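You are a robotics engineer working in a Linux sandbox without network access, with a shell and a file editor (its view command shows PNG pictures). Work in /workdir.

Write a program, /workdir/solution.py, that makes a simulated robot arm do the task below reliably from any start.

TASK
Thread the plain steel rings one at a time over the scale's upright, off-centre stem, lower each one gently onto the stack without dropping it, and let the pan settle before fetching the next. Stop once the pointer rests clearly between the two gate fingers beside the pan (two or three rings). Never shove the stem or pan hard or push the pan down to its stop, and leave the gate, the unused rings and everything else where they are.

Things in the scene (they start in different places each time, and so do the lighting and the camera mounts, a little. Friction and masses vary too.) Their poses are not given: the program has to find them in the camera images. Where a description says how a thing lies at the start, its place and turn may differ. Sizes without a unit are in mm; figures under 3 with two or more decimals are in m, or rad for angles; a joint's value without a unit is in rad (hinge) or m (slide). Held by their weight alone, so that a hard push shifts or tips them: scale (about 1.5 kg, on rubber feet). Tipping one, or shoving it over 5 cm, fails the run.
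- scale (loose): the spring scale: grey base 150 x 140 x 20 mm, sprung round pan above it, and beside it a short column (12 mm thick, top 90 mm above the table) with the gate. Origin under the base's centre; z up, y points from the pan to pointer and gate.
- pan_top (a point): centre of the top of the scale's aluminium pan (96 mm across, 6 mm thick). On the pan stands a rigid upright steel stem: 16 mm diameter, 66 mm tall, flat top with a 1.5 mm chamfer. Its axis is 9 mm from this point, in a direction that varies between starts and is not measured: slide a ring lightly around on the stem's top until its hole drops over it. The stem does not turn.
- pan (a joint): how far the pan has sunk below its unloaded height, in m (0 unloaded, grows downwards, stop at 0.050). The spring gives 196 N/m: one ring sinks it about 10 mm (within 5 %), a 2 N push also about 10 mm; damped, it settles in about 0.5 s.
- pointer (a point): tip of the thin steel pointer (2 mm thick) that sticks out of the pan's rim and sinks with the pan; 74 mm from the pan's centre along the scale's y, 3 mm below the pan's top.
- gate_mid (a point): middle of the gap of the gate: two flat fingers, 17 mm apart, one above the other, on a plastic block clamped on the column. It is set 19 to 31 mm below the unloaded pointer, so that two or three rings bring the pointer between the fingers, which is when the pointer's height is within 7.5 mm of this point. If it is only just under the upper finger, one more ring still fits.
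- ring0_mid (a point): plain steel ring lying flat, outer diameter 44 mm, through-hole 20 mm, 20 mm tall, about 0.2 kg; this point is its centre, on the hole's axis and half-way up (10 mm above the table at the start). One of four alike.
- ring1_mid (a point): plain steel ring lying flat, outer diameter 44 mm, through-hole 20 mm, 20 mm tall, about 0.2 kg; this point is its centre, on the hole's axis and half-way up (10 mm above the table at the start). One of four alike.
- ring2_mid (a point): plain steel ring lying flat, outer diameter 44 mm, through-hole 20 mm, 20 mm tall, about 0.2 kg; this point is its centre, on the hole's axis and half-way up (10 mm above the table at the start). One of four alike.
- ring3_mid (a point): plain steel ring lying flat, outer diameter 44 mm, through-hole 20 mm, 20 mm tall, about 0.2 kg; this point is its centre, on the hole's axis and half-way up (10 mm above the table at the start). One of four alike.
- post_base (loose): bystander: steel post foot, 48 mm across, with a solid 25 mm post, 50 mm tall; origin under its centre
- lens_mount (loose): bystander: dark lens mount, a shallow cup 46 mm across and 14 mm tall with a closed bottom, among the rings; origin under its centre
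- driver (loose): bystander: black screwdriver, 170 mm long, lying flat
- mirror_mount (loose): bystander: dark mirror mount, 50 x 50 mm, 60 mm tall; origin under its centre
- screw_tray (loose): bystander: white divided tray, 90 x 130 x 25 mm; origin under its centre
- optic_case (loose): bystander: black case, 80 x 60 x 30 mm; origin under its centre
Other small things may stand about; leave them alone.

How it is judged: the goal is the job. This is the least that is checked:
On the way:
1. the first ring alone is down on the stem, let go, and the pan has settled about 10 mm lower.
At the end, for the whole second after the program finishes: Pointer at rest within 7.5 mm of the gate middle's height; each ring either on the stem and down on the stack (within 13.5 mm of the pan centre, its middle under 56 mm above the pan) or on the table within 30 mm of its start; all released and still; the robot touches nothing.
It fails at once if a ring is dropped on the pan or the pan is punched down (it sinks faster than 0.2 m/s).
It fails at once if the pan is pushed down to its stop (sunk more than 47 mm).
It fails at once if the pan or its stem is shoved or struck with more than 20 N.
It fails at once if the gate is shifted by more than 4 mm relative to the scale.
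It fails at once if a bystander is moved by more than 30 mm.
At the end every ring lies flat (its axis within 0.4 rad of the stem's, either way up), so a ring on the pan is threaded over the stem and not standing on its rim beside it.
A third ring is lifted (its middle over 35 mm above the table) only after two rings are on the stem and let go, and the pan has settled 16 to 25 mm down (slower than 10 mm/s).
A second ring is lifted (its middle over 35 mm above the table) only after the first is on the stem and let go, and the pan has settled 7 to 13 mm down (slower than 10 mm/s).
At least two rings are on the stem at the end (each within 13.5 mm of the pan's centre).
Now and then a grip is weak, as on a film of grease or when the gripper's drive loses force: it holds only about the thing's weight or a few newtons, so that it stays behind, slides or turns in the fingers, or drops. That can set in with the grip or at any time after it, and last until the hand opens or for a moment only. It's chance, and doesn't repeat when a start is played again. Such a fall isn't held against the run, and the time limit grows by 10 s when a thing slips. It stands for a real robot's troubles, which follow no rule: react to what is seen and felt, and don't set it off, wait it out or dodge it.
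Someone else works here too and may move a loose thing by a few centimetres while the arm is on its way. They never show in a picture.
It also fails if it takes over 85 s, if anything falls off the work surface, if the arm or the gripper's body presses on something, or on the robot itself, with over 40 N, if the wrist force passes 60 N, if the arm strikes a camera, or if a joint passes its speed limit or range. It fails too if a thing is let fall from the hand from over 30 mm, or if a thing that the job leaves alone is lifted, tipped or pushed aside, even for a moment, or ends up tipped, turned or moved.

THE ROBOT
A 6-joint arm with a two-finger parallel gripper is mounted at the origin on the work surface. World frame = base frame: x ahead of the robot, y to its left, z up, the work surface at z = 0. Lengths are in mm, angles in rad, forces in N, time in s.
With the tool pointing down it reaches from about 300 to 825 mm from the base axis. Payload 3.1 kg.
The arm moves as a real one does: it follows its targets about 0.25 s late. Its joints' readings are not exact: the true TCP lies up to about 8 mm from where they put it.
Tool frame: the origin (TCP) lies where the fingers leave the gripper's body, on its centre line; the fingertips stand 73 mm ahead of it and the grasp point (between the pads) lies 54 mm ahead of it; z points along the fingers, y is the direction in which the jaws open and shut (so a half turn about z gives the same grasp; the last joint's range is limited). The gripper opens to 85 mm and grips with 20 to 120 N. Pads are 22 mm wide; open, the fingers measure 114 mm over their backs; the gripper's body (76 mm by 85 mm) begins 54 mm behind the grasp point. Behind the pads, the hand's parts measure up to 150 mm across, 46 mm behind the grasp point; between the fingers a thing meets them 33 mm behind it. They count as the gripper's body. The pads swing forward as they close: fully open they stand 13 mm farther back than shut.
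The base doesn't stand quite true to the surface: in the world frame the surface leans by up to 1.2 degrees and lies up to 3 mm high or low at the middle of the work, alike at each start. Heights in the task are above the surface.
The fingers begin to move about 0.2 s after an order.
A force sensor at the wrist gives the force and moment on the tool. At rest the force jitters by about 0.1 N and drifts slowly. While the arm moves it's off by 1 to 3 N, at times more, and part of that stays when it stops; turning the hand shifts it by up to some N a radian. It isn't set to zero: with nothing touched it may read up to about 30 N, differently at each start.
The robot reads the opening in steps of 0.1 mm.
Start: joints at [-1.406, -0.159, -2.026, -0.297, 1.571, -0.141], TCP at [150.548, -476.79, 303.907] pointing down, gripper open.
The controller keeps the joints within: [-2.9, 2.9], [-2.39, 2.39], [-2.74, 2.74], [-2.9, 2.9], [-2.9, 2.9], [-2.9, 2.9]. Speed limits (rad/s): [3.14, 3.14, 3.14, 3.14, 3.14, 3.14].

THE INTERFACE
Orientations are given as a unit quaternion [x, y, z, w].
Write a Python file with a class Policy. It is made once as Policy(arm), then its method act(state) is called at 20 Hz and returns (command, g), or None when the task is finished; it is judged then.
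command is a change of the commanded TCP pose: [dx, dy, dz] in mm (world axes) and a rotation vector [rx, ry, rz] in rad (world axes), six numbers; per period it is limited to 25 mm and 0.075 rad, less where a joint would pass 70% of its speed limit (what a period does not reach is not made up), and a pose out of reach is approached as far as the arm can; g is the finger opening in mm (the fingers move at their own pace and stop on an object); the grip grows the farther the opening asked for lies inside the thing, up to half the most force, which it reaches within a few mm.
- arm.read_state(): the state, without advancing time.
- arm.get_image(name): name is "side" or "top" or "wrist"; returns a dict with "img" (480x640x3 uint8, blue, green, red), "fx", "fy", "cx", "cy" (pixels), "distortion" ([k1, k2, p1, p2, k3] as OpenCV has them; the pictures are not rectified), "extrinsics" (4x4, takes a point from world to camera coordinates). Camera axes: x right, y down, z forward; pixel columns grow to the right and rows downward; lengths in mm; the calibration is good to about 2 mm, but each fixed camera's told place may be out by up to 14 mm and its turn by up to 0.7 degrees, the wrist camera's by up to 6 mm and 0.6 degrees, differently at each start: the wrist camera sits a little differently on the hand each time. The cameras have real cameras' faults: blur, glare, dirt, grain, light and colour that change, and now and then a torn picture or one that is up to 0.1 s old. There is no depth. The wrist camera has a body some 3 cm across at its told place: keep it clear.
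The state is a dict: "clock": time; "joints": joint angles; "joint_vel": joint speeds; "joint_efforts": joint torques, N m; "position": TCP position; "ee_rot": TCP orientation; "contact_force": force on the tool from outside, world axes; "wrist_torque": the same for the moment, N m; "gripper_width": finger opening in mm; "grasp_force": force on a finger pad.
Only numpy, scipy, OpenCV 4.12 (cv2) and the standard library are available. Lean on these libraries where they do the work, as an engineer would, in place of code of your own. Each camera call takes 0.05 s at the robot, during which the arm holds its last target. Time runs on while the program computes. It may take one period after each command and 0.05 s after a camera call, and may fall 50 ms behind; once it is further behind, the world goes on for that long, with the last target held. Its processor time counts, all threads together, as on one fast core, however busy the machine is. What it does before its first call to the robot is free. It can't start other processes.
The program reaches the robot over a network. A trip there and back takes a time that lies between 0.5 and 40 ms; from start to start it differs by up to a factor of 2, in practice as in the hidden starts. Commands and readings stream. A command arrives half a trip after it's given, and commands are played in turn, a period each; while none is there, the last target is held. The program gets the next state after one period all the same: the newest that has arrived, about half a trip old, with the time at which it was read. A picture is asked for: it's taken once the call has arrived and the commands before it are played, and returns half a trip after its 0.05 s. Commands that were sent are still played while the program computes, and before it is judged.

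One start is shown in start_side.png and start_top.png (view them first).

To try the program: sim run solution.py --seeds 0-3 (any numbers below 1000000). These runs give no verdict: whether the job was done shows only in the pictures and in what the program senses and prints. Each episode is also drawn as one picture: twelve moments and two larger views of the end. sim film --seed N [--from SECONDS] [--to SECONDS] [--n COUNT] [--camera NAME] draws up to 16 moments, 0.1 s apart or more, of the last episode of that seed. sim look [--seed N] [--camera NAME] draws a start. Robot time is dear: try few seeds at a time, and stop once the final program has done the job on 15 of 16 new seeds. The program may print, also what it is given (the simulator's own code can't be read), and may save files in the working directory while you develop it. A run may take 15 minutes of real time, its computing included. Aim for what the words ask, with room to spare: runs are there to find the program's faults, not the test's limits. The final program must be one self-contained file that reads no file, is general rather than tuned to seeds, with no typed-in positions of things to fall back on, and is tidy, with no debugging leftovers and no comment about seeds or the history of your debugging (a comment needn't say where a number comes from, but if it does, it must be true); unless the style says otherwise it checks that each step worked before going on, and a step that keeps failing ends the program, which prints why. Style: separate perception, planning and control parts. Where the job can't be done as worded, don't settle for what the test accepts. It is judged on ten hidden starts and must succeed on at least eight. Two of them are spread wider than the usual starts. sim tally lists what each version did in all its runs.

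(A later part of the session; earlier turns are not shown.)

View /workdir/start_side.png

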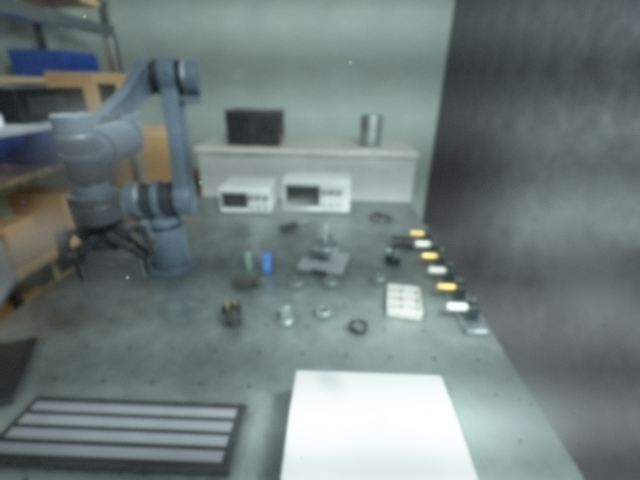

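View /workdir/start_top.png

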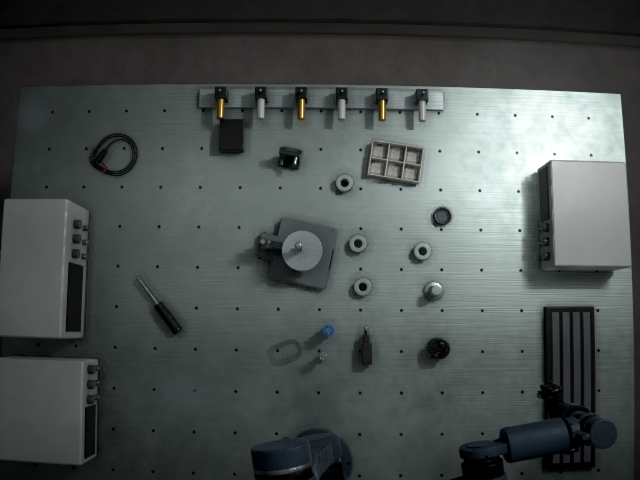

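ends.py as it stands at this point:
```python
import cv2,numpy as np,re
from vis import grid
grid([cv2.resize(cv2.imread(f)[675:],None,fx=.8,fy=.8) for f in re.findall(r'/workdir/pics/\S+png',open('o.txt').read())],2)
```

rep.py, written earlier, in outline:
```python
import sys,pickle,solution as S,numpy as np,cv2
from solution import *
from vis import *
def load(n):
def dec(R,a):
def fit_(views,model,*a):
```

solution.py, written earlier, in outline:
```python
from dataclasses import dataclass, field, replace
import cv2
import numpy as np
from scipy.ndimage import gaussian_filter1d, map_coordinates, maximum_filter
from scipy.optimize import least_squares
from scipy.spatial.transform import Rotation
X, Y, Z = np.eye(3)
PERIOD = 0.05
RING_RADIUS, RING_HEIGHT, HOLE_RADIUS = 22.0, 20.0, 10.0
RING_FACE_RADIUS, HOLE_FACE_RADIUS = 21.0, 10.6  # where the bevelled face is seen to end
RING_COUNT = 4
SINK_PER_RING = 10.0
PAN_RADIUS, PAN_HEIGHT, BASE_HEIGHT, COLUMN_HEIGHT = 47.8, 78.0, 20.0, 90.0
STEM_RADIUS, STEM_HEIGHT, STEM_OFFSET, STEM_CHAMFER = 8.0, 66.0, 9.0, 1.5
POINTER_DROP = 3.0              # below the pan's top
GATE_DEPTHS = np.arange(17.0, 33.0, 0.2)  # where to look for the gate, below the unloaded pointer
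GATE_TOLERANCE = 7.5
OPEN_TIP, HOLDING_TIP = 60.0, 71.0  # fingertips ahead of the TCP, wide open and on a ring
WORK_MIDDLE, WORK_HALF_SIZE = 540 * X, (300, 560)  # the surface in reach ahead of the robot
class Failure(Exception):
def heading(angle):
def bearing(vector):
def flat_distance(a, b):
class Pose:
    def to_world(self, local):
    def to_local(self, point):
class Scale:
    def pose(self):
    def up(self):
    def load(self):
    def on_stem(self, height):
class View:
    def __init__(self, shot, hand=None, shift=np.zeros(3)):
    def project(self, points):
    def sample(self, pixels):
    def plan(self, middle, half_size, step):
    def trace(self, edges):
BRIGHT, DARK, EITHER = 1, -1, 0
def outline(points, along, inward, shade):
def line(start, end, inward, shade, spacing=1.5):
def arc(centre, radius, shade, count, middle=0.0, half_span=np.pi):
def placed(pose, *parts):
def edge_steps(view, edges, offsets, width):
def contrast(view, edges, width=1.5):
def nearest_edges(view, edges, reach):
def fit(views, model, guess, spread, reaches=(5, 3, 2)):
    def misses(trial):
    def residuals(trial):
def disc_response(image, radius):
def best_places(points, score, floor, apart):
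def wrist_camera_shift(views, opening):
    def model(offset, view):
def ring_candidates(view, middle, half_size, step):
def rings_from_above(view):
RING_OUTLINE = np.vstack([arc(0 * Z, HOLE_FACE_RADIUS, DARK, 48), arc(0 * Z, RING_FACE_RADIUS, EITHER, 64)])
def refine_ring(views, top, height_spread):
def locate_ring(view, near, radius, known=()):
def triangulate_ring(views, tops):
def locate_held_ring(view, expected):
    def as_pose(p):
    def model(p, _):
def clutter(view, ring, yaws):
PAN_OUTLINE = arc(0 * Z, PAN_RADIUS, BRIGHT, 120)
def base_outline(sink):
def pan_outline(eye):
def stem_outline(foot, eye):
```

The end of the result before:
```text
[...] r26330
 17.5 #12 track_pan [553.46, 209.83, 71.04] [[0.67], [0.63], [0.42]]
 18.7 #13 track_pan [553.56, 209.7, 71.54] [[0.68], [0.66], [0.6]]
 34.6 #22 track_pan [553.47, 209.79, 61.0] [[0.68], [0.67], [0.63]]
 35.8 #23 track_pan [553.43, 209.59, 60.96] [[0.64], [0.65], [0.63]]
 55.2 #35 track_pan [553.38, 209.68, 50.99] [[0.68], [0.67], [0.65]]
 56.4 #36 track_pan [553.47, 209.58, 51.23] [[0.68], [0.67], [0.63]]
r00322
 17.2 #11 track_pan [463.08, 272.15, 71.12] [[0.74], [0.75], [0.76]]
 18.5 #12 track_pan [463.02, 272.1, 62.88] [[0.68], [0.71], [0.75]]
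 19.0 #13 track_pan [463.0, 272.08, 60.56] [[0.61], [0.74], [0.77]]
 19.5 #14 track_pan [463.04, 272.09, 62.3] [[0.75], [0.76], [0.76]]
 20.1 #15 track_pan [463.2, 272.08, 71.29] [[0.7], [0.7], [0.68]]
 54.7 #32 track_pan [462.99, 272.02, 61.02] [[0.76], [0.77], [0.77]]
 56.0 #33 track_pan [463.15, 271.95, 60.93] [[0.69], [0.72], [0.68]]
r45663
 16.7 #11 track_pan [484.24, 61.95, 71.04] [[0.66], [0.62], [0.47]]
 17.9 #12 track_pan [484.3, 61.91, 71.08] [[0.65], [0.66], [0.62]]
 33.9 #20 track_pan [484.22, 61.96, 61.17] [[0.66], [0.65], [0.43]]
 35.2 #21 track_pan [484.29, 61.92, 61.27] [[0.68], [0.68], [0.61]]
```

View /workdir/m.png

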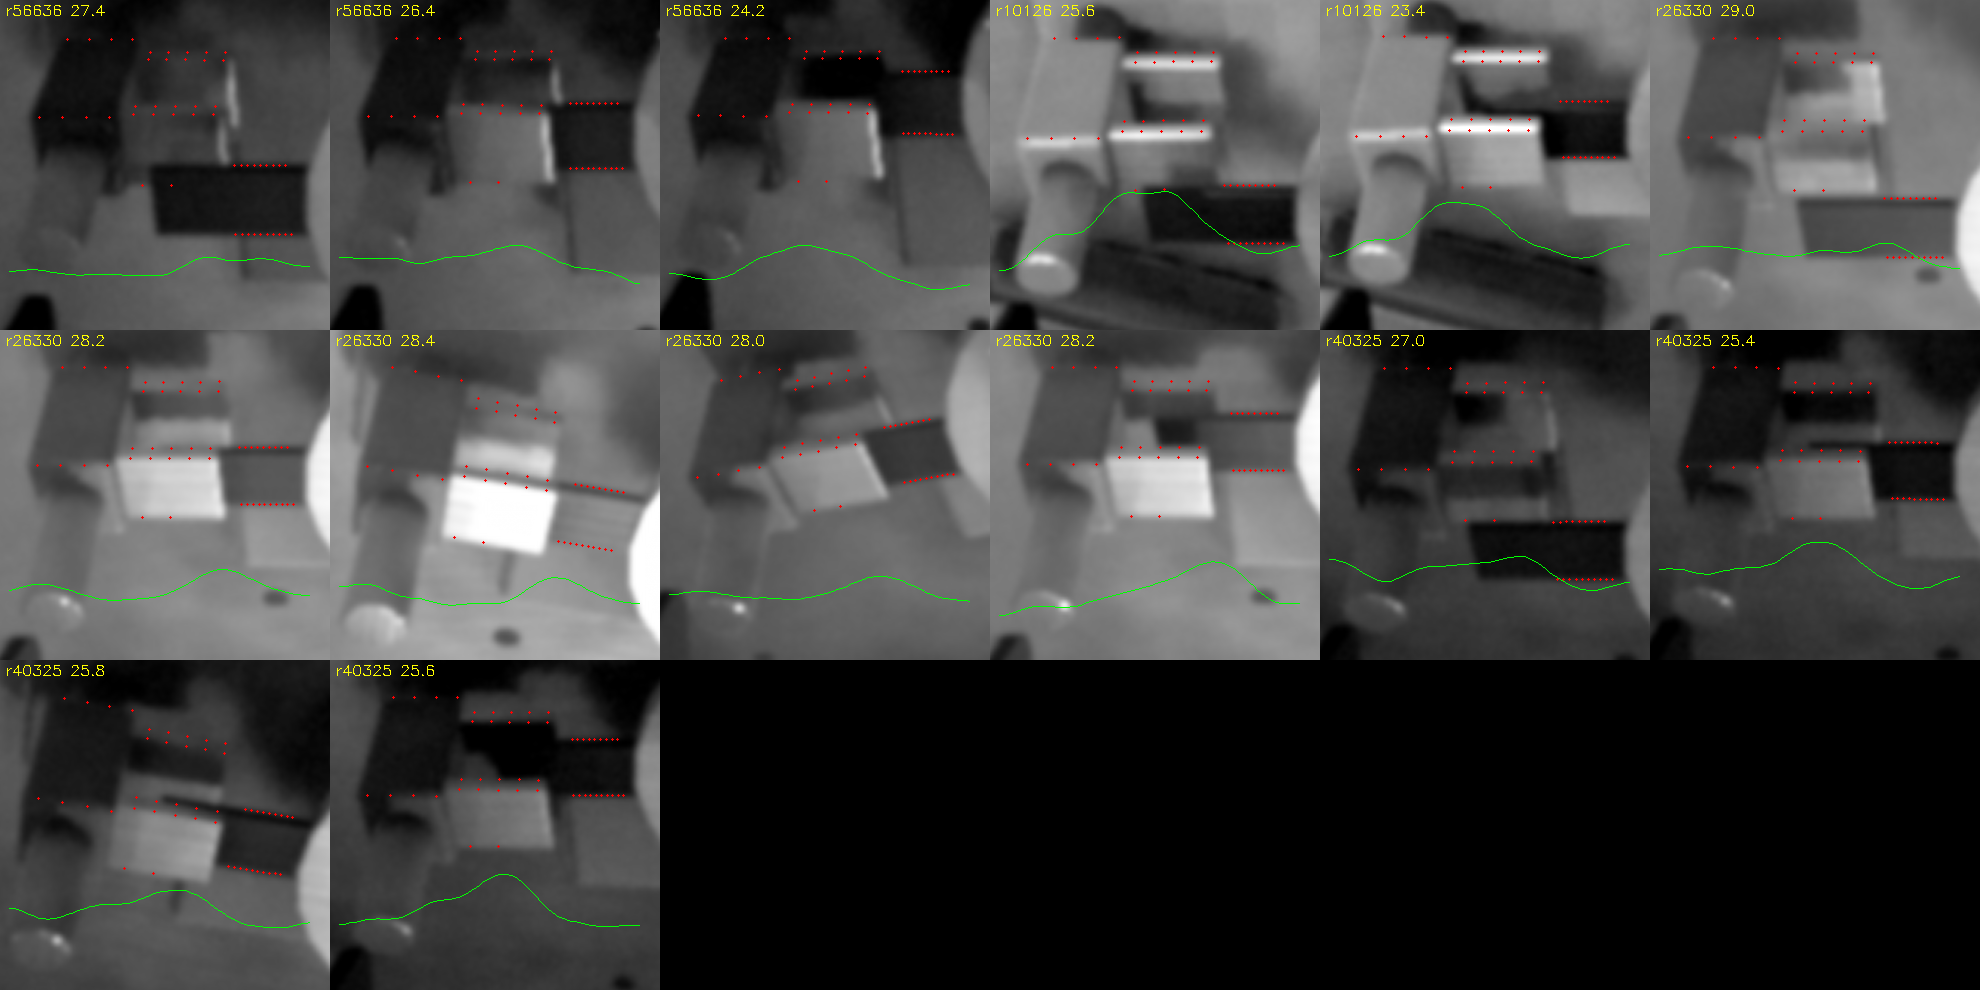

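```bash
cd /workdir; sed -n '500,880p' solution.py; python3 - <<'E'
import re
s=open('/workdir/solution.py').read()
print([n for n in set(re.findall(r'\b[A-Z_]{3,}\b',s)+re.findall(r'def (\w+)',s)) if len(re.findall(r'\b'+n+r'\b',s))<2])
E
```

```bash
cd /workdir; sim run solution.py --seeds 300-307 | tee o.txt|grep -v -e drawn -e printed; python3 ends.py
```

View /workdir/m.png

```text
        steps = np.linalg.norm((over - under).reshape(len(drops), 2, -1, 3).mean(axis=2), axis=-1)
        scores.append(steps / (steps + 0.12))
    scores = np.hstack(scores)
    return gaussian_filter1d(np.nan_to_num(scores, nan=np.nanmean(scores)).mean(axis=1), 4)


def gate_depth(scores):
    """The best supported depth of the gate, and whether it stands out from all unlike ones."""
    depth = GATE_DEPTHS[np.argmax(scores)]
    return depth, scores.max() > 1.15 * scores[np.abs(GATE_DEPTHS - depth) > 3.5].max()


def top_ring_is_seated(view, scale):
    """Whether a ring lies about the stem at the height that the pan's load implies."""
    top = scale.on_stem(scale.load * RING_HEIGHT)
    rim = arc(0 * Z, RING_FACE_RADIUS, EITHER, 64)
    found, (support,) = fit([view], lambda p, _: placed(Pose(p), rim), top, np.array([2, 2, 0.1]), (6, 3, 2))
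    return support > 0.6 and flat_distance(found, top) < 4.5


def ring_beside_stem(view, scale):
    """Top of a ring that lies on the pan without being threaded, or None."""
    stem = scale.on_stem(RING_HEIGHT)
    ring = locate_ring(view, stem, 75, [stem])
    return ring if ring is not None and flat_distance(ring, scale.pan) < PAN_RADIUS else None


def track_pan(view, scale):
    """Centre of a partly hidden pan that may be pressed a little below its known place; or None."""
    lean = scale.pose.rotation

    def model(p, _):
        return placed(Pose(p, lean), PAN_OUTLINE)

    fits = [fit([view], model, scale.pan - depth * scale.up, np.full(3, 2.0), (6, 2)) for depth in (0, 5, 10)]
    pan, (support,) = max(fits, key=lambda result: result[1])
    return pan if support > 0.4 else None


# ---------------------------------------------------------------------------------------------
# Planning
# ---------------------------------------------------------------------------------------------

SHOULDER_HEIGHT, ARM_SPAN, WRIST_LINK, TOOL_LINK = 234.0, 694.0, 208.0, 160.0
TRAVEL_SPEED = 450.0
STRETCH_SPEED = 220.0   # with the arm stretched out the joints turn faster
FULL_OPENING, PASS_OPENING, GRIP_OPENING = 85.0, 62.0, 35.0
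FIRM_GRIP = 35.0        # least pad force of a sound grip
GRIP_DEPTH = 15.0       # how far the fingertips reach down a ring's side
CARRY_GAP = 20.0        # a carried ring's height over the stem's top
HOVER_GAP = 5.0
GATE_VIEW_SWINGS = (0.0, 0.25, -0.25)  # directions to try, from square across the gate
TRIAL_DEPTH = 8.0       # a ring is lowered this far before the pan shows whether it went on


def pointing_down(yaw):
    """Hand rotation with the fingers down and the camera's side facing `yaw`."""
    return Rotation.from_euler("xz", [np.pi, yaw])


def within_reach(pose):
    fingers = pose.rotation.apply(Z)
    wrist = pose.position - TOOL_LINK * fingers
    link = np.cross(fingers, heading(bearing(wrist) - np.pi / 2))
    forearm_end = wrist + WRIST_LINK * link / np.linalg.norm(link)
    return np.linalg.norm(forearm_end - SHOULDER_HEIGHT * Z) < ARM_SPAN - 30


# The hand as upright cylinders in the tool frame: x, y, z of the lower end, radius.
HAND_PARTS = np.array([(0, 36, 71, 13), (0, -36, 71, 13),    # pads
                       (0, 40, 34, 22), (0, -40, 34, 22),    # links
                       (0, 56, 10, 20), (0, -56, 10, 20),    # knuckles
                       (0, 0, 0, 43), (68, -5, -50, 24)], float)  # body, camera


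def clearance(pose, scale):
    """Least sideways gap between a hand that points down and the scale's pan, stem and gate."""
    obstacles = [(scale.pan, PAN_RADIUS), (scale.on_stem(STEM_HEIGHT), STEM_RADIUS),
                 (scale.on_stem(scale.rings * RING_HEIGHT), RING_RADIUS),
                 (scale.pose.to_world([0, 84, COLUMN_HEIGHT - PAN_HEIGHT + scale.sink]), 22)]
    return min((flat_distance(end, top) - radius - size
                for end, radius in zip(pose.to_world(HAND_PARTS[:, :3]), HAND_PARTS[:, 3])
                for top, size in obstacles if end[2] < top[2] + 2), default=np.inf)


def grasp_pose(ring, yaw):
    return Pose(ring + (HOLDING_TIP - GRIP_DEPTH) * Z, pointing_down(yaw))


def grasp_yaws(ring):
    return bearing(ring) + np.radians(np.arange(-90, 91, 15))


def best_yaw(ring, crowding, scale, preferred):
    """Of grasp_yaws(ring), the one with the most room and least turning, and its cost."""
    yaws = grasp_yaws(ring)
    gaps = np.array([clearance(grasp_pose(ring, yaw), scale) for yaw in yaws])
    costs = crowding + 0.02 * np.abs(yaws - preferred) + 0.05 * np.maximum(0, 15 - gaps)
    return yaws[np.argmin(costs)], costs.min()


def fetch_cost(ring, scale):
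    """Near rings are preferred, unless they lie close beside the scale."""
    distance = flat_distance(ring, scale.pan)
    return 2e-4 * distance + 4e-3 * max(0.0, 160 - distance)


def search_offsets():
    """The aim, then short steps over the stem's top on widening circles about it."""
    return [radius * heading(angle) for radius, count in ((0, 1), (2.2, 6), (4.4, 10))
            for angle in np.linspace(0, 2 * np.pi, count, endpoint=False)]


def needs_another_ring(pointer_height):
    """Whether one more ring would bring the pointer closer to the gate's middle."""
    return pointer_height > SINK_PER_RING / 2


class Planner:
    """Hand poses for looking, gripping and threading."""

    def __init__(self, eye):
        self.eye = eye  # the wrist camera's place in the tool frame

    def look_at(self, point, rotation, distance, slant):
        """Pose that shows `point` on the ray that slants from the fingers' direction towards them."""
        ray = np.array([-np.sin(slant), 0, np.cos(slant)])
        return Pose(point - rotation.apply(self.eye + distance * ray), rotation)

    def above_scale(self, scale):
        return self.look_at(scale.pan + scale.sink * Z, pointing_down(bearing(scale.pan)), 265, 0.17)

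    def beside_gate(self, scale, swing):
        """A view across the gate from the far side, as low as the arm can reach."""
        yaw = scale.yaw + (swing if heading(scale.yaw) @ scale.pan > 0 else np.pi - swing)
        point = scale.pose.to_world([0, 30, scale.sink - 10])
        for tilt in np.arange(0.55, 0.1, -0.05):
            pose = self.look_at(point, pointing_down(yaw) * Rotation.from_rotvec(-tilt * Y), 270, 0.33)
            if within_reach(pose):
                break
        return pose

    def above_ring(self, ring, yaw):
        return self.look_at(ring, pointing_down(yaw), 290, 0.11)

    def ring_stereo(self, ring, yaw, scale):
        """Two poses at one height, clear of the scale: the camera over the ring, then the fingers."""
        rotation = pointing_down(yaw)
        for height in range(130, 250, 20):
            places = [ring + height * Z - back * heading(yaw) for back in (self.eye[0], 0)]
            if min(clearance(Pose(place - 10 * Z, rotation), scale) for place in places) > 35:
                break
        return [Pose(place, rotation) for place in places]

    @staticmethod
    def over_stem(scale, back=0.0):
        """Pose that carries a ring just above the stem, or `back` from there to show more of the pan."""
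        yaw = bearing(scale.pan)
        height = STEM_HEIGHT + CARRY_GAP + RING_HEIGHT + HOLDING_TIP - GRIP_DEPTH
        return Pose(scale.on_stem(height) - back * heading(yaw), pointing_down(yaw))

    @staticmethod
    def ring_on_stem(scale, height, underside, rotation):
        """Pose that puts the ring's `underside` (tool frame) on the stem's axis, `height` above the pan."""
        return Pose(scale.on_stem(height) - rotation.apply(underside), rotation)

    @staticmethod
    def route(start, goal):
        """Waypoints that cross at the height of the higher end."""
        corner = goal.position.copy() if start.position[2] > goal.position[2] else start.position.copy()
        corner[2] = max(start.position[2], goal.position[2])
        return [corner]


# ---------------------------------------------------------------------------------------------
# Control: generators that yield one command per period
# ---------------------------------------------------------------------------------------------

class Controller:
    """Moves the hand and keeps track of the pose that has been commanded."""

    def __init__(self, state):
        self.state = state
        self.target = self.pose
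        self.opening = FULL_OPENING

    @property
    def pose(self):
        return Pose(np.array(self.state["position"], float), Rotation.from_quat(self.state["ee_rot"]))

    @property
    def force(self):
        return np.array(self.state["contact_force"], float)

    def is_empty(self):
        """Whether the closed fingers have no ring between them."""
        return self.state["gripper_width"] < GRIP_OPENING + 3

    def step(self, pose):
        turn = pose.rotation * self.target.rotation.inv()
        command = np.concatenate([pose.position - self.target.position, turn.as_rotvec()])
        self.target = pose
        return command, self.opening

    def hold(self, seconds):
        """Stand still; returns the mean force."""
        forces = []
        for _ in range(round(seconds / PERIOD)):
            yield self.step(self.target)
            forces.append(self.force)
        return np.mean(forces, axis=0)

    def settle(self, joint_speed=0.016):
        """Wait until the joints have all but stopped."""
        yield from self.hold(0.1)
        calm = 0
        for _ in range(25):
            calm = calm + 1 if np.abs(self.state["joint_vel"]).max() < joint_speed else 0
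            if calm == 2:
                break
            yield self.step(self.target)

    def rest(self):
        """Come to rest at the target. An offset that stays is motion the arm dropped: count from here."""
        yield from self.settle()
        for _ in range(12):
            error = self.pose.position - self.target.position
            if np.hypot(*error[:2]) < 0.6 and abs(error[2]) < 1.5:
                return
            yield self.step(self.target)
        self.target = self.pose

    def move(self, goal, via=(), speed=TRAVEL_SPEED, acceleration=1800.0, stop=None):
        """Move smoothly to `goal`, rounding the corners `via`. Returns False if `stop()` cut it short."""
        start = self.target
        legs = np.diff([start.position, *via, goal.position], axis=0)
        lengths = np.linalg.norm(legs, axis=1)
        durations = np.maximum(np.pi / 2 * lengths / speed, np.pi * np.sqrt(lengths / 2 / acceleration))
        durations = np.maximum(durations, PERIOD)
        overlaps = 0.4 * np.minimum(durations[:-1], durations[1:])
        begins = np.append(0, np.cumsum(durations[:-1] - overlaps))
        total = begins[-1] + durations[-1]
        turn = (goal.rotation * start.rotation.inv()).as_rotvec()
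        count = int(np.ceil(max(total, 1.2 * np.linalg.norm(turn)) / PERIOD))

        def eased(share):
            return 0.5 - 0.5 * np.cos(np.pi * np.clip(share, 0, 1))

        for share in np.arange(1, count + 1) / count:
            position = start.position + eased((share * total - begins) / durations) @ legs
            yield self.step(Pose(position, Rotation.from_rotvec(eased(share) * turn) * start.rotation))
            if stop is not None and stop():
                return False
        return True

    def descend(self, goal, speed):
        """Move down to `goal`, backing off at a touch. Returns whether the way was free."""
        start, tare = self.target, self.force
        if (yield from self.move(goal, speed=speed, acceleration=500, stop=lambda: self.force[2] - tare[2] > 9)):
            yield from self.settle(0.03)
            return True
        yield self.step(Pose(self.pose.position + 3 * Z, self.target.rotation))
        yield from self.move(start)
        return False

    def slide_down(self, goal, tare, speed=45.0):
        """Lower a threaded ring, giving way to side forces. Returns False if it jams or slips away."""
        start = self.target.position
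        span = goal.position - start
        count = int(np.ceil(np.pi / 2 * np.linalg.norm(span) / speed / PERIOD))
        give, load = np.zeros(3), np.zeros(3)
        for share in np.minimum(np.arange(1, count + 6) / count, 1):
            load += 0.4 * (self.force - tare - load)
            side = load * [1, 1, 0]
            size = np.linalg.norm(side)
            if size > 1.5:
                give += side / size * min(0.04 * (size - 1.5), 0.25)
            if load[2] > 5 or size > 12 or self.is_empty():
                yield self.step(Pose(self.pose.position, goal.rotation))
                return False
            yield self.step(Pose(start + give + span * (0.5 - 0.5 * np.cos(np.pi * share)), goal.rotation))
        return True

    def grip(self):
        """Close on a ring, and anew if the grip feels weak. Returns whether one is held."""
        for last_try in (False, False, True):
            self.opening = GRIP_OPENING
            yield from self.hold(0.65)
            if self.is_empty() or self.state["gripper_width"] > 2 * RING_RADIUS + 3:
                return False
            if self.state["grasp_force"] > FIRM_GRIP or last_try:
                return True
            yield from self.release()

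    def release(self):
        self.opening = PASS_OPENING
        for _ in range(30):
            yield self.step(self.target)
            if self.state["gripper_width"] > PASS_OPENING - 5:
                return
        raise Failure("the gripper does not open")


# ---------------------------------------------------------------------------------------------
# The task
# ---------------------------------------------------------------------------------------------

class Task:
    """The steps of the job, each checked before the next."""

    def __init__(self, arm, control):
        self.arm = arm
        self.control = control
        self.camera_shift = np.zeros(3)
        self.first_view = self.wrist_view()
        self.plan = Planner(self.first_view.hand.to_local(self.first_view.eye))
        self.home = control.pose
        self.overview = None            # the top camera's picture of the untouched scene
        self.top_error = np.zeros(3)    # true place less the place that the top camera gives
        self.scale = None
        self.gate_evidence = np.zeros(len(GATE_DEPTHS))
        self.spare_rings = []

    def run(self):
        yield from self.find_things()
        yield from self.survey_scale()
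        yield from self.add_ring()
        yield from self.add_ring()
        height = yield from self.check_pointer(GATE_VIEW_SWINGS)
        if needs_another_ring(height):
            yield from self.add_ring()
            height = yield from self.check_pointer(GATE_VIEW_SWINGS[:1])
        if abs(height) > GATE_TOLERANCE:
            raise Failure(f"the pointer rests {height:+.1f} mm from the gate's middle")
        print(f"Done: {self.scale.rings} rings, pointer {height:+.1f} mm from the gate's middle.")

    # Looking

    def wrist_view(self):
        return View(self.arm.get_image("wrist"), self.control.pose, self.camera_shift)

    def look(self, measure, tries=3):
        """Take wrist pictures until `measure` finds what it looks for: (finding or None, view)."""
        for _ in range(tries):
            view = self.wrist_view()
            finding = measure(view)
            yield from self.control.hold(PERIOD)
            if finding is not None:
                break
        return finding, view

    def go(self, goal, speed=TRAVEL_SPEED):
        yield from self.control.move(goal, self.plan.route(self.control.target, goal), speed)
        yield from self.control.rest()

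    def find_things(self):
        """Find the scale and the rings roughly, with the top camera."""
        for needed in (4, 4, 3, 3, 2):
            self.overview = View(self.arm.get_image("top"))
            pans = pan_candidates(self.overview, WORK_MIDDLE + PAN_HEIGHT * Z, WORK_HALF_SIZE, 2.5)
            rings = [ring for ring in rings_from_above(self.overview)
                     if pans and flat_distance(ring, pans[0]) > 85]
            if len(rings) >= needed:
                self.scale, self.spare_rings = Scale(pans[0]), rings
                return
            yield from self.control.hold(0.2)
        raise Failure("the top camera does not show the scale and enough rings")

    # The scale

    def survey_scale(self):
        """Calibrate the wrist camera, then measure the unloaded scale, its stem and its gate."""
        rough = self.scale.pan
        yield from self.go(self.plan.above_scale(self.scale))
        shift, _ = yield from self.look(lambda view: wrist_camera_shift([self.first_view, view], FULL_OPENING))
        if shift is None:
            raise Failure("the wrist camera does not show the fingers")
        self.camera_shift = shift
        for swing in GATE_VIEW_SWINGS:
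            above = yield from self.view_scale(unloaded=True)
            yield from self.go(self.plan.beside_gate(self.scale, swing), STRETCH_SPEED)
['BORDER_CONSTANT', 'INTER_LINEAR', 'TCP', 'act']
```

```text
seed 300: ran (62.67 s, 0.12 s of it while the program computed)
  peaks (forces smoothed over 0.04 s; joint_speed as a share of its limit): {'wrist_N': 4.77, 'joint_speed': 0.48}; upsets: ['ring0 was moved 15 mm at 8.3 s']
    Done: 3 rings, pointer -3.6 mm from the gate's middle.
seed 301: ran (62.78 s, 0.12 s of it while the program computed)
  peaks (forces smoothed over 0.04 s; joint_speed as a share of its limit): {'wrist_N': 5.25, 'joint_speed': 0.52}; upsets: ['ring0 was moved 23 mm at 8.2 s']
    Done: 3 rings, pointer -0.0 mm from the gate's middle.
seed 302: ran (43.05 s, 0.12 s of it while the program computed)
  peaks (forces smoothed over 0.04 s; joint_speed as a share of its limit): {'wrist_N': 4.98, 'joint_speed': 0.54}; upsets: ['ring0 was moved 35 mm at 9.4 s']
    Done: 2 rings, pointer +3.1 mm from the gate's middle.
seed 303: ran (43.6 s, 0.07 s of it while the program computed)
  peaks (forces smoothed over 0.04 s; joint_speed as a share of its limit): {'wrist_N': 5.05, 'joint_speed': 0.52}
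    Done: 2 rings, pointer +2.2 mm from the gate's middle.
seed 304: ran (62.1 s, 0.15 s of it while the program computed)
  peaks (forces smoothed over 0.04 s; joint_speed as a share of its limit): {'wrist_N': 5.53, 'joint_speed': 0.47}
    Done: 3 rings, pointer -4.5 mm from the gate's middle.
seed 305: ran (46.52 s, 0.07 s of it while the program computed)
  peaks (forces smoothed over 0.04 s; joint_speed as a share of its limit): {'wrist_N': 5.04, 'joint_speed': 0.53}; upsets: ['ring0 was moved 32 mm at 1.9 s']
    Done: 2 rings, pointer +1.9 mm from the gate's middle.
seed 306: ran (42.9 s, 0.06 s of it while the program computed)
  peaks (forces smoothed over 0.04 s; joint_speed as a share of its limit): {'wrist_N': 5.07, 'joint_speed': 0.56}; upsets: ['ring0 was moved 31 mm at 1.9 s']
    Done: 2 rings, pointer +4.7 mm from the gate's middle.
seed 307: ran (64.31 s, 0.14 s of it while the program computed)
  peaks (forces smoothed over 0.04 s; joint_speed as a share of its limit): {'wrist_N': 4.73, 'joint_speed': 0.49}
    The gate shows only faintly; going by the best fit to all views of it.
    Done: 3 rings, pointer -3.3 mm from the gate's middle.
8 run
```

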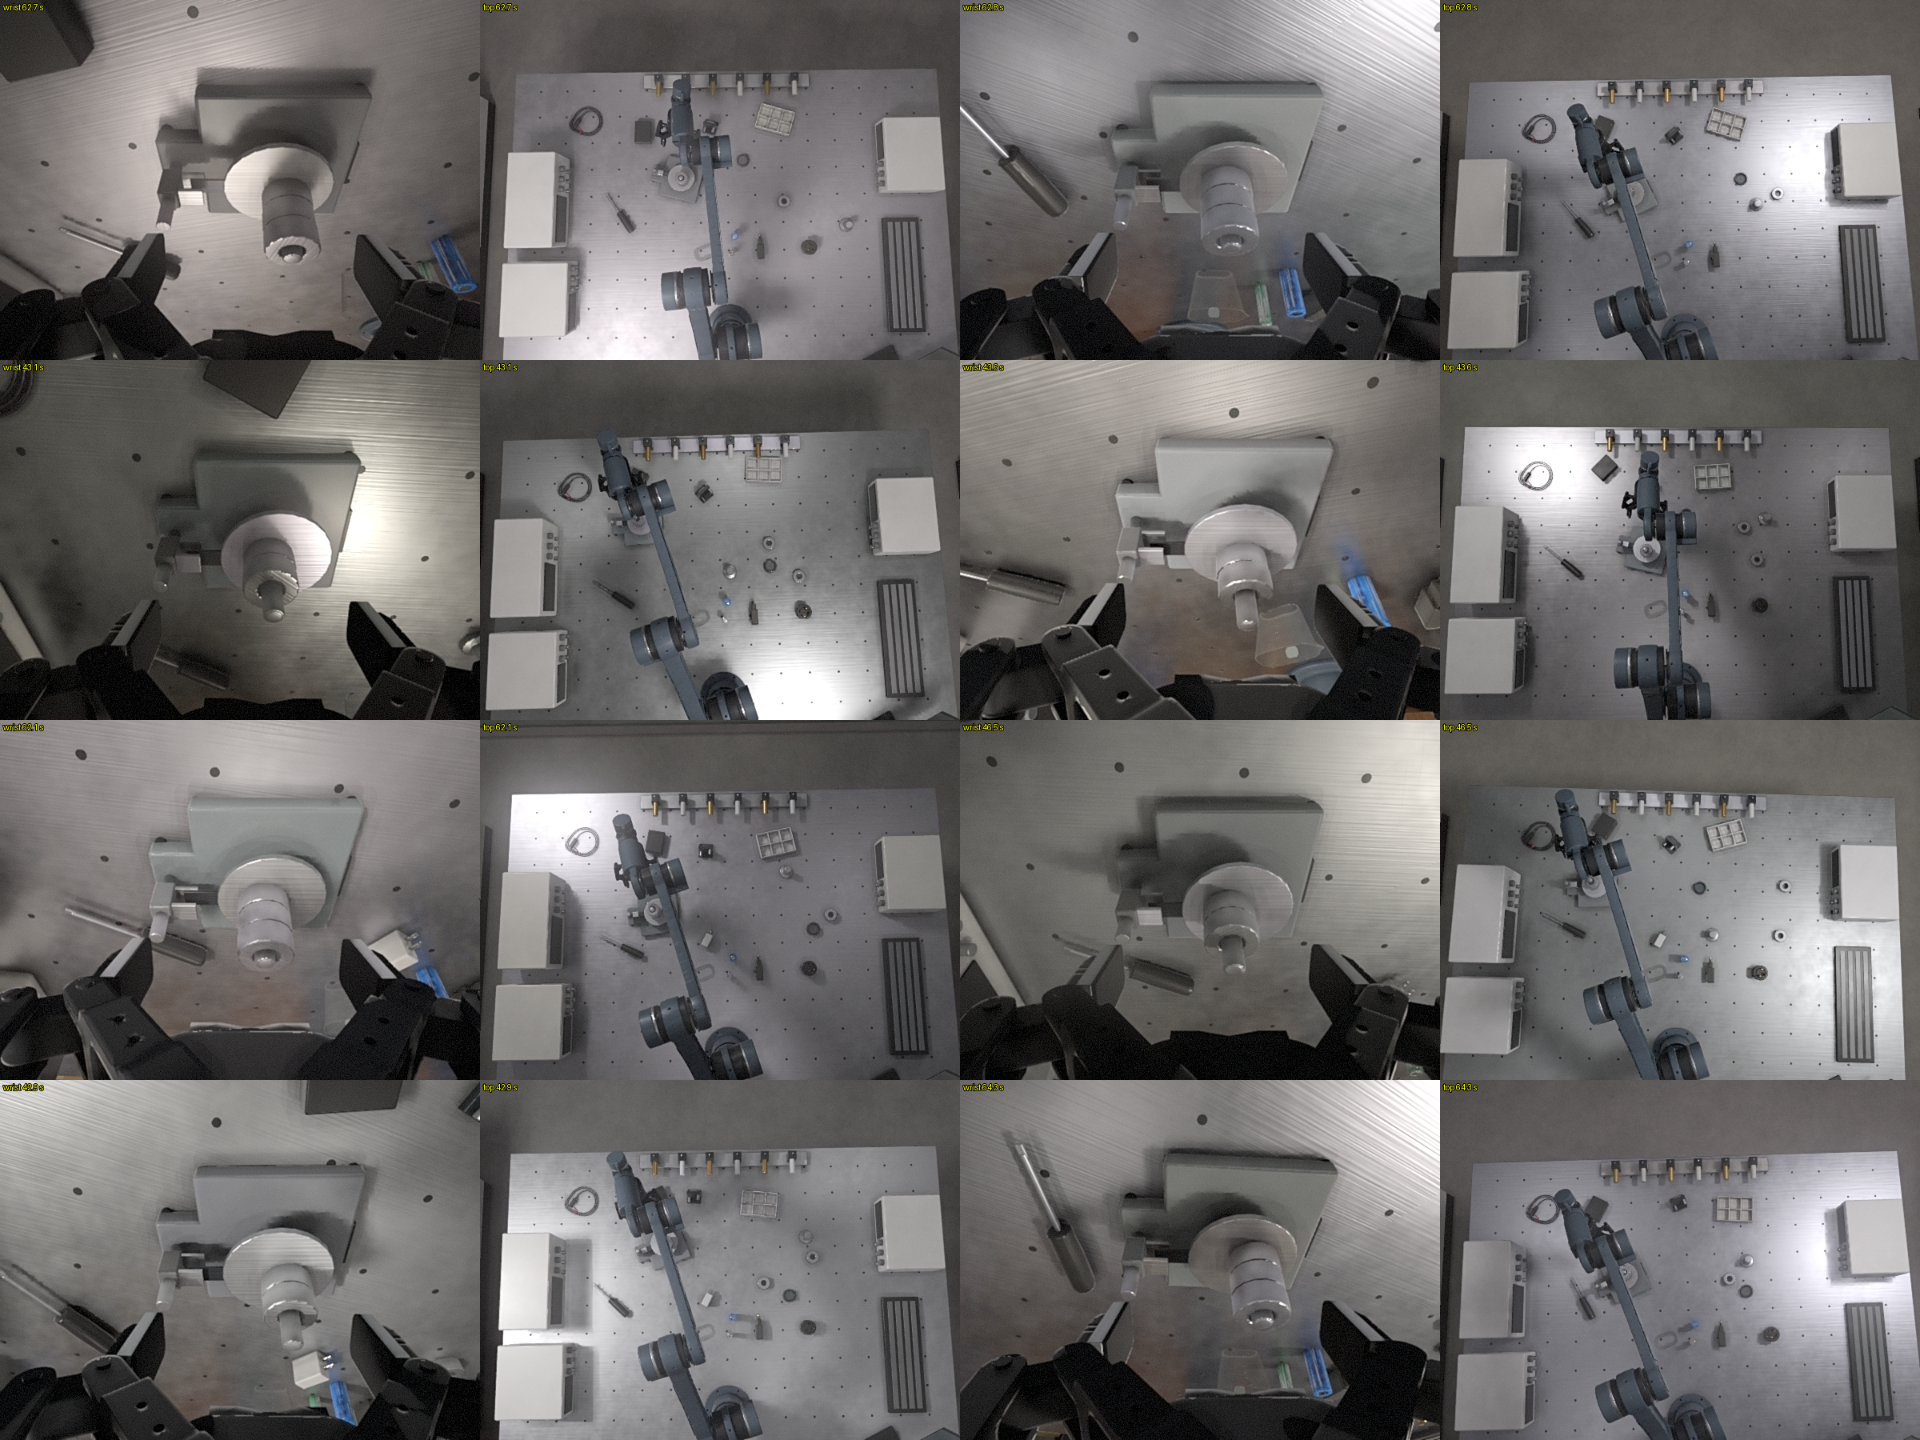

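```bash
cd /workdir; sim run solution.py --seeds 308-315 | tee o.txt|grep -v -e drawn -e printed; python3 ends.py; cp m.png m2.png; python3 - <<'E'
from rep import *
ims=[]
for nm in ('r10126','r77379'):
    R=load(nm);c=[c for c in R['calls'] if c[1]=='survey_stem'][0];v=dec(R,c[2])[1];top=dec(R,('V',1))
    err=dec(R,c[3]).pan-pan_candidates(top,WORK_MIDDLE+78*Z,WORK_HALF_SIZE,2.5)[0]
    A,B=np.meshgrid(np.arange(200,-100,-.4),np.arange(400,200,-.4));im=top.sample(top.project(np.stack([B,A,A*0+60],-1)-err))
    A,B=np.meshgrid(np.arange(200,-100,-.4),np.arange(150,-50,-.4));im2=v.sample(v.project(np.stack([A*0+275,A,B],-1)))
    for i in(im,im2):
        i=cv2.cvtColor(cv2.createCLAHE(4).apply(np.nan_to_num(i).clip(0,255).astype('u1')),8);i[::125,::4]=(0,0,255);i[::4,::125]=(0,0,255);ims.append(i)
grid(ims,2)
E
```

View /workdir/m2.png

View /workdir/m.png

```text
seed 308: ran (57.95 s, 0.13 s of it while the program computed)
  peaks (forces smoothed over 0.04 s; joint_speed as a share of its limit): {'wrist_N': 5.2, 'joint_speed': 0.52}; upsets: ['ring0 was moved 21 mm at 1.8 s']
    Done: 3 rings, pointer -3.2 mm from the gate's middle.
seed 309: ran (61.89 s, 0.13 s of it while the program computed)
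  peaks (forces smoothed over 0.04 s; joint_speed as a share of its limit): {'wrist_N': 4.61, 'joint_speed': 0.4}
    Done: 3 rings, pointer -1.9 mm from the gate's middle.
seed 310: ran (66.88 s, 0.12 s of it while the program computed)
  peaks (forces smoothed over 0.04 s; joint_speed as a share of its limit): {'wrist_N': 4.97, 'joint_speed': 0.48}
    Done: 3 rings, pointer -0.0 mm from the gate's middle.
seed 311: ran (71.82 s, 0.14 s of it while the program computed)
  peaks (forces smoothed over 0.04 s; joint_speed as a share of its limit): {'wrist_N': 6.19, 'joint_speed': 0.55}
    The ring has slipped from the fingers.
    Ring 1 is not on the stem; fetching it again.
    The gate shows only faintly; going by the best fit to all views of it.
    Done: 3 rings, pointer +1.4 mm from the gate's middle.
seed 312: ran (45.03 s, 0.08 s of it while the program computed)
  peaks (forces smoothed over 0.04 s; joint_speed as a share of its limit): {'wrist_N': 7.08, 'joint_speed': 0.43}; upsets: ['ring0 was moved 31 mm at 9.7 s']
    Done: 2 rings, pointer -1.2 mm from the gate's middle.
seed 313: ran (62.68 s, 0.07 s of it while the program computed)
  peaks (forces smoothed over 0.04 s; joint_speed as a share of its limit): {'wrist_N': 7.0, 'joint_speed': 0.54}; upsets: ['ring0 was moved 16 mm at 2.0 s']
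    Done: 3 rings, pointer -3.4 mm from the gate's middle.
seed 314: ran (65.96 s, 0.07 s of it while the program computed)
  peaks (forces smoothed over 0.04 s; joint_speed as a share of its limit): {'wrist_N': 5.03, 'joint_speed': 0.51}; upsets: ['ring0 was moved 18 mm at 8.4 s']
    Done: 3 rings, pointer +1.5 mm from the gate's middle.
seed 315: ran (64.07 s, 0.11 s of it while the program computed)
  peaks (forces smoothed over 0.04 s; joint_speed as a share of its limit): {'wrist_N': 4.26, 'joint_speed': 0.39}
    Done: 3 rings, pointer -2.4 mm from the gate's middle.
8 run
```

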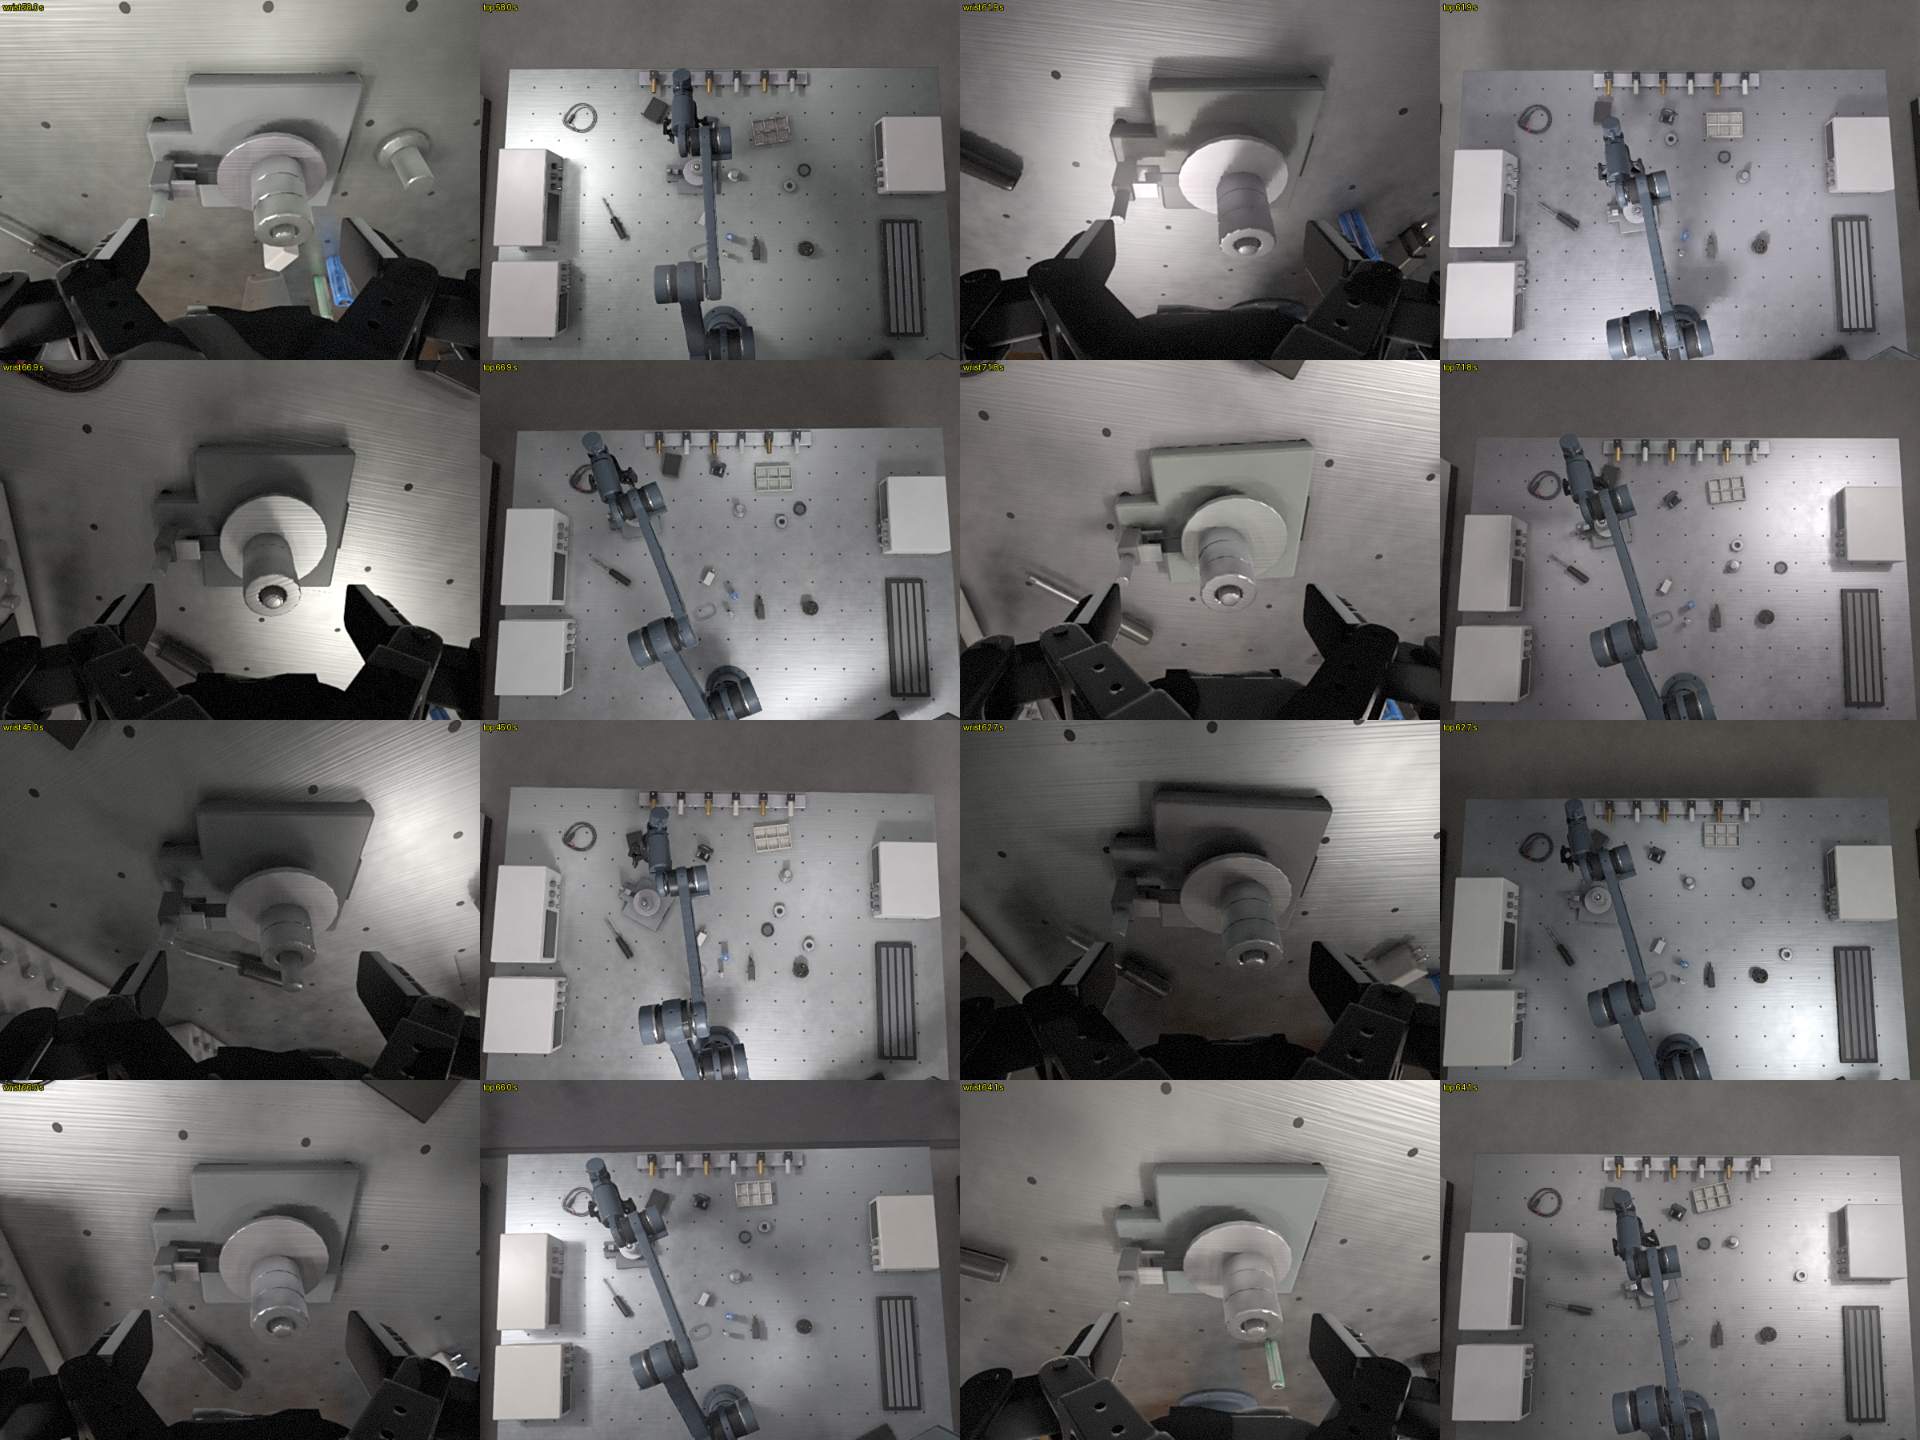

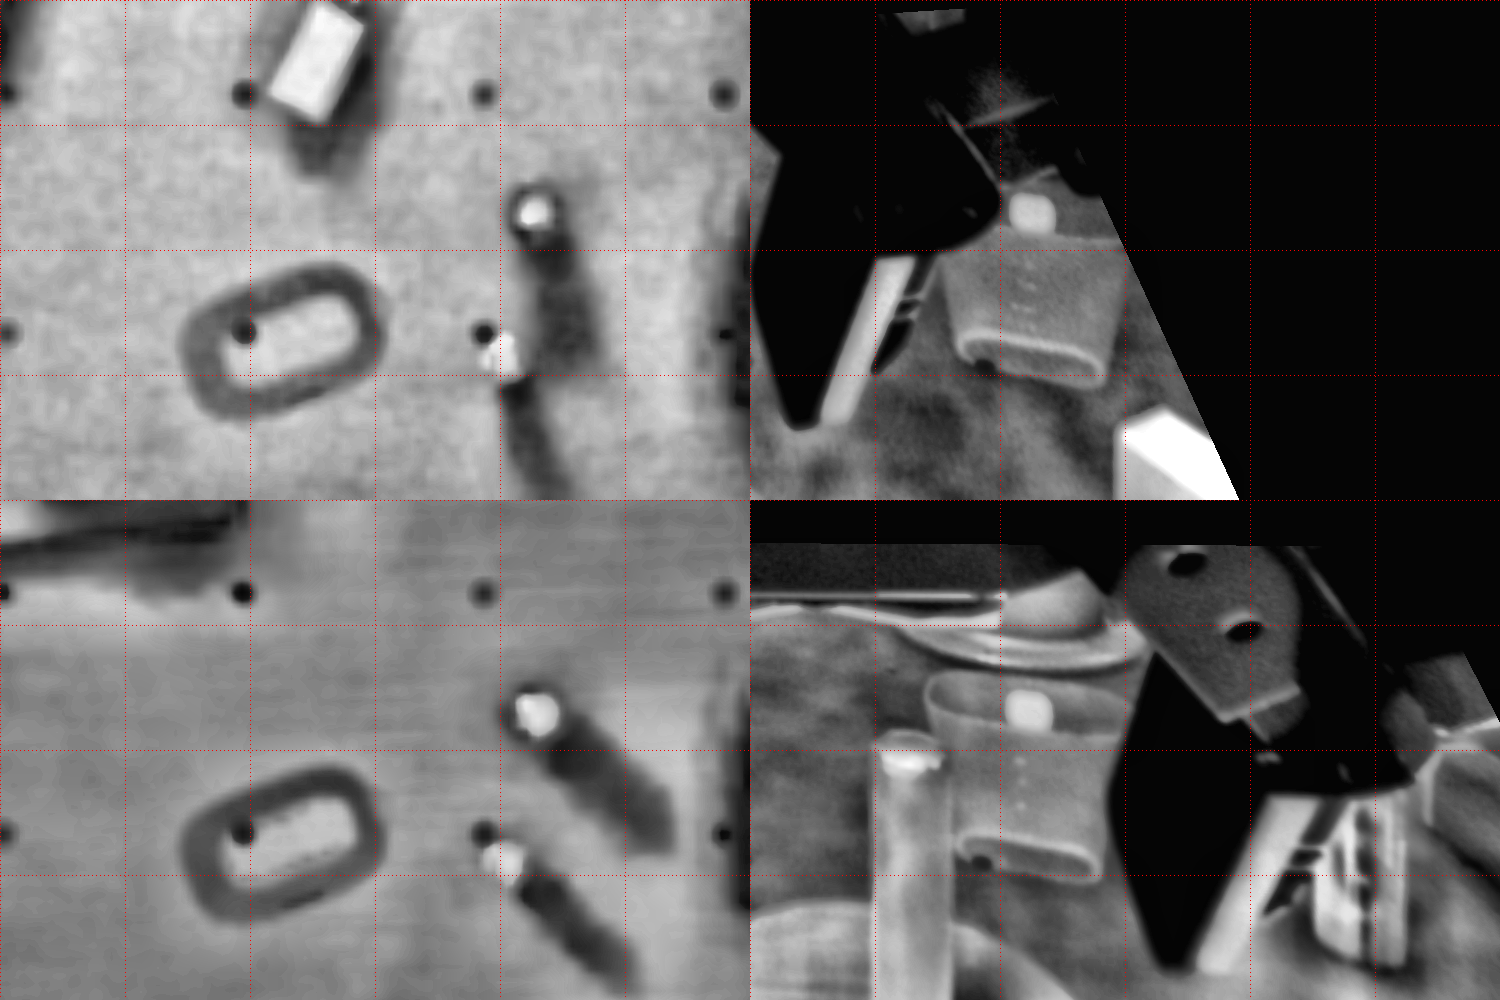

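```bash
cd /workdir; cp $(sim film --seed 311 --from 13 --to 20.5 --n 16 --camera wrist | grep -o '/workdir/\S*png') m.png; sim tally; mkdir -p dev; for f in *.py; do [ $f = solution.py ] || mv $f dev/; done; grep -n -i -E 'seed|pickle|open\(' solution.py; python3 -c "import solution"
```

View /workdir/m.png

```text
version 1, e0.py: 2 runs, on seeds 0-1; peak wrist force 0 N, highest fall 0 mm, largest shift of a thing to be left alone 0 mm
version 2, e1.py: 1 runs, on seeds 0; peak wrist force 3 N, highest fall 0 mm, largest shift of a thing to be left alone 0 mm
version 3, dbg.py: 1 runs, on seeds 0; peak wrist force 6 N, highest fall 0 mm, largest shift of a thing to be left alone 0 mm
version 4, dbg.py: 4 runs, on seeds 1-4; peak wrist force 6 N, highest fall 0 mm, largest shift of a thing to be left alone 0 mm
version 5, dbg.py: 4 runs, on seeds 4-7; peak wrist force 5 N, highest fall 0 mm, largest shift of a thing to be left alone 0 mm
version 6, f1.py: 1 runs, on seeds 1; peak wrist force 5 N, highest fall 101 mm, largest shift of a thing to be left alone 0 mm
version 7, f2.py: 1 runs, on seeds 2; peak wrist force 5 N, highest fall 127 mm, largest shift of a thing to be left alone 0 mm
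version 8, dbg.py: 4 runs, on seeds 100-103; peak wrist force 6 N, highest fall 0 mm, largest shift of a thing to be left alone 0 mm
version 9, dbg.py: 6 runs, on seeds 200-205; peak wrist force 5 N, highest fall 0 mm, largest shift of a thing to be left alone 0 mm
version 10, solution.py as it stands: 16 runs, on seeds 300-315; peak wrist force 7 N, highest fall 64 mm, largest shift of a thing to be left alone 0 mm
```

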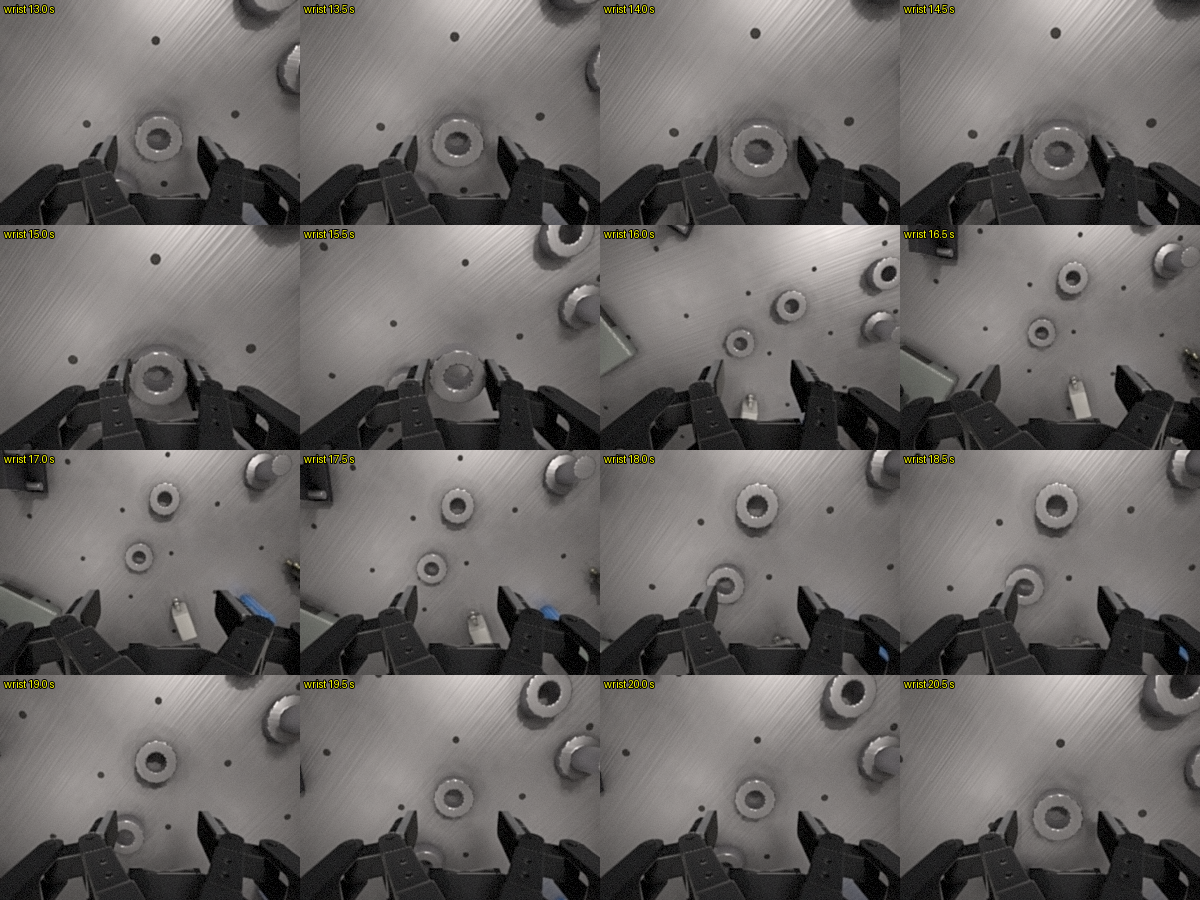

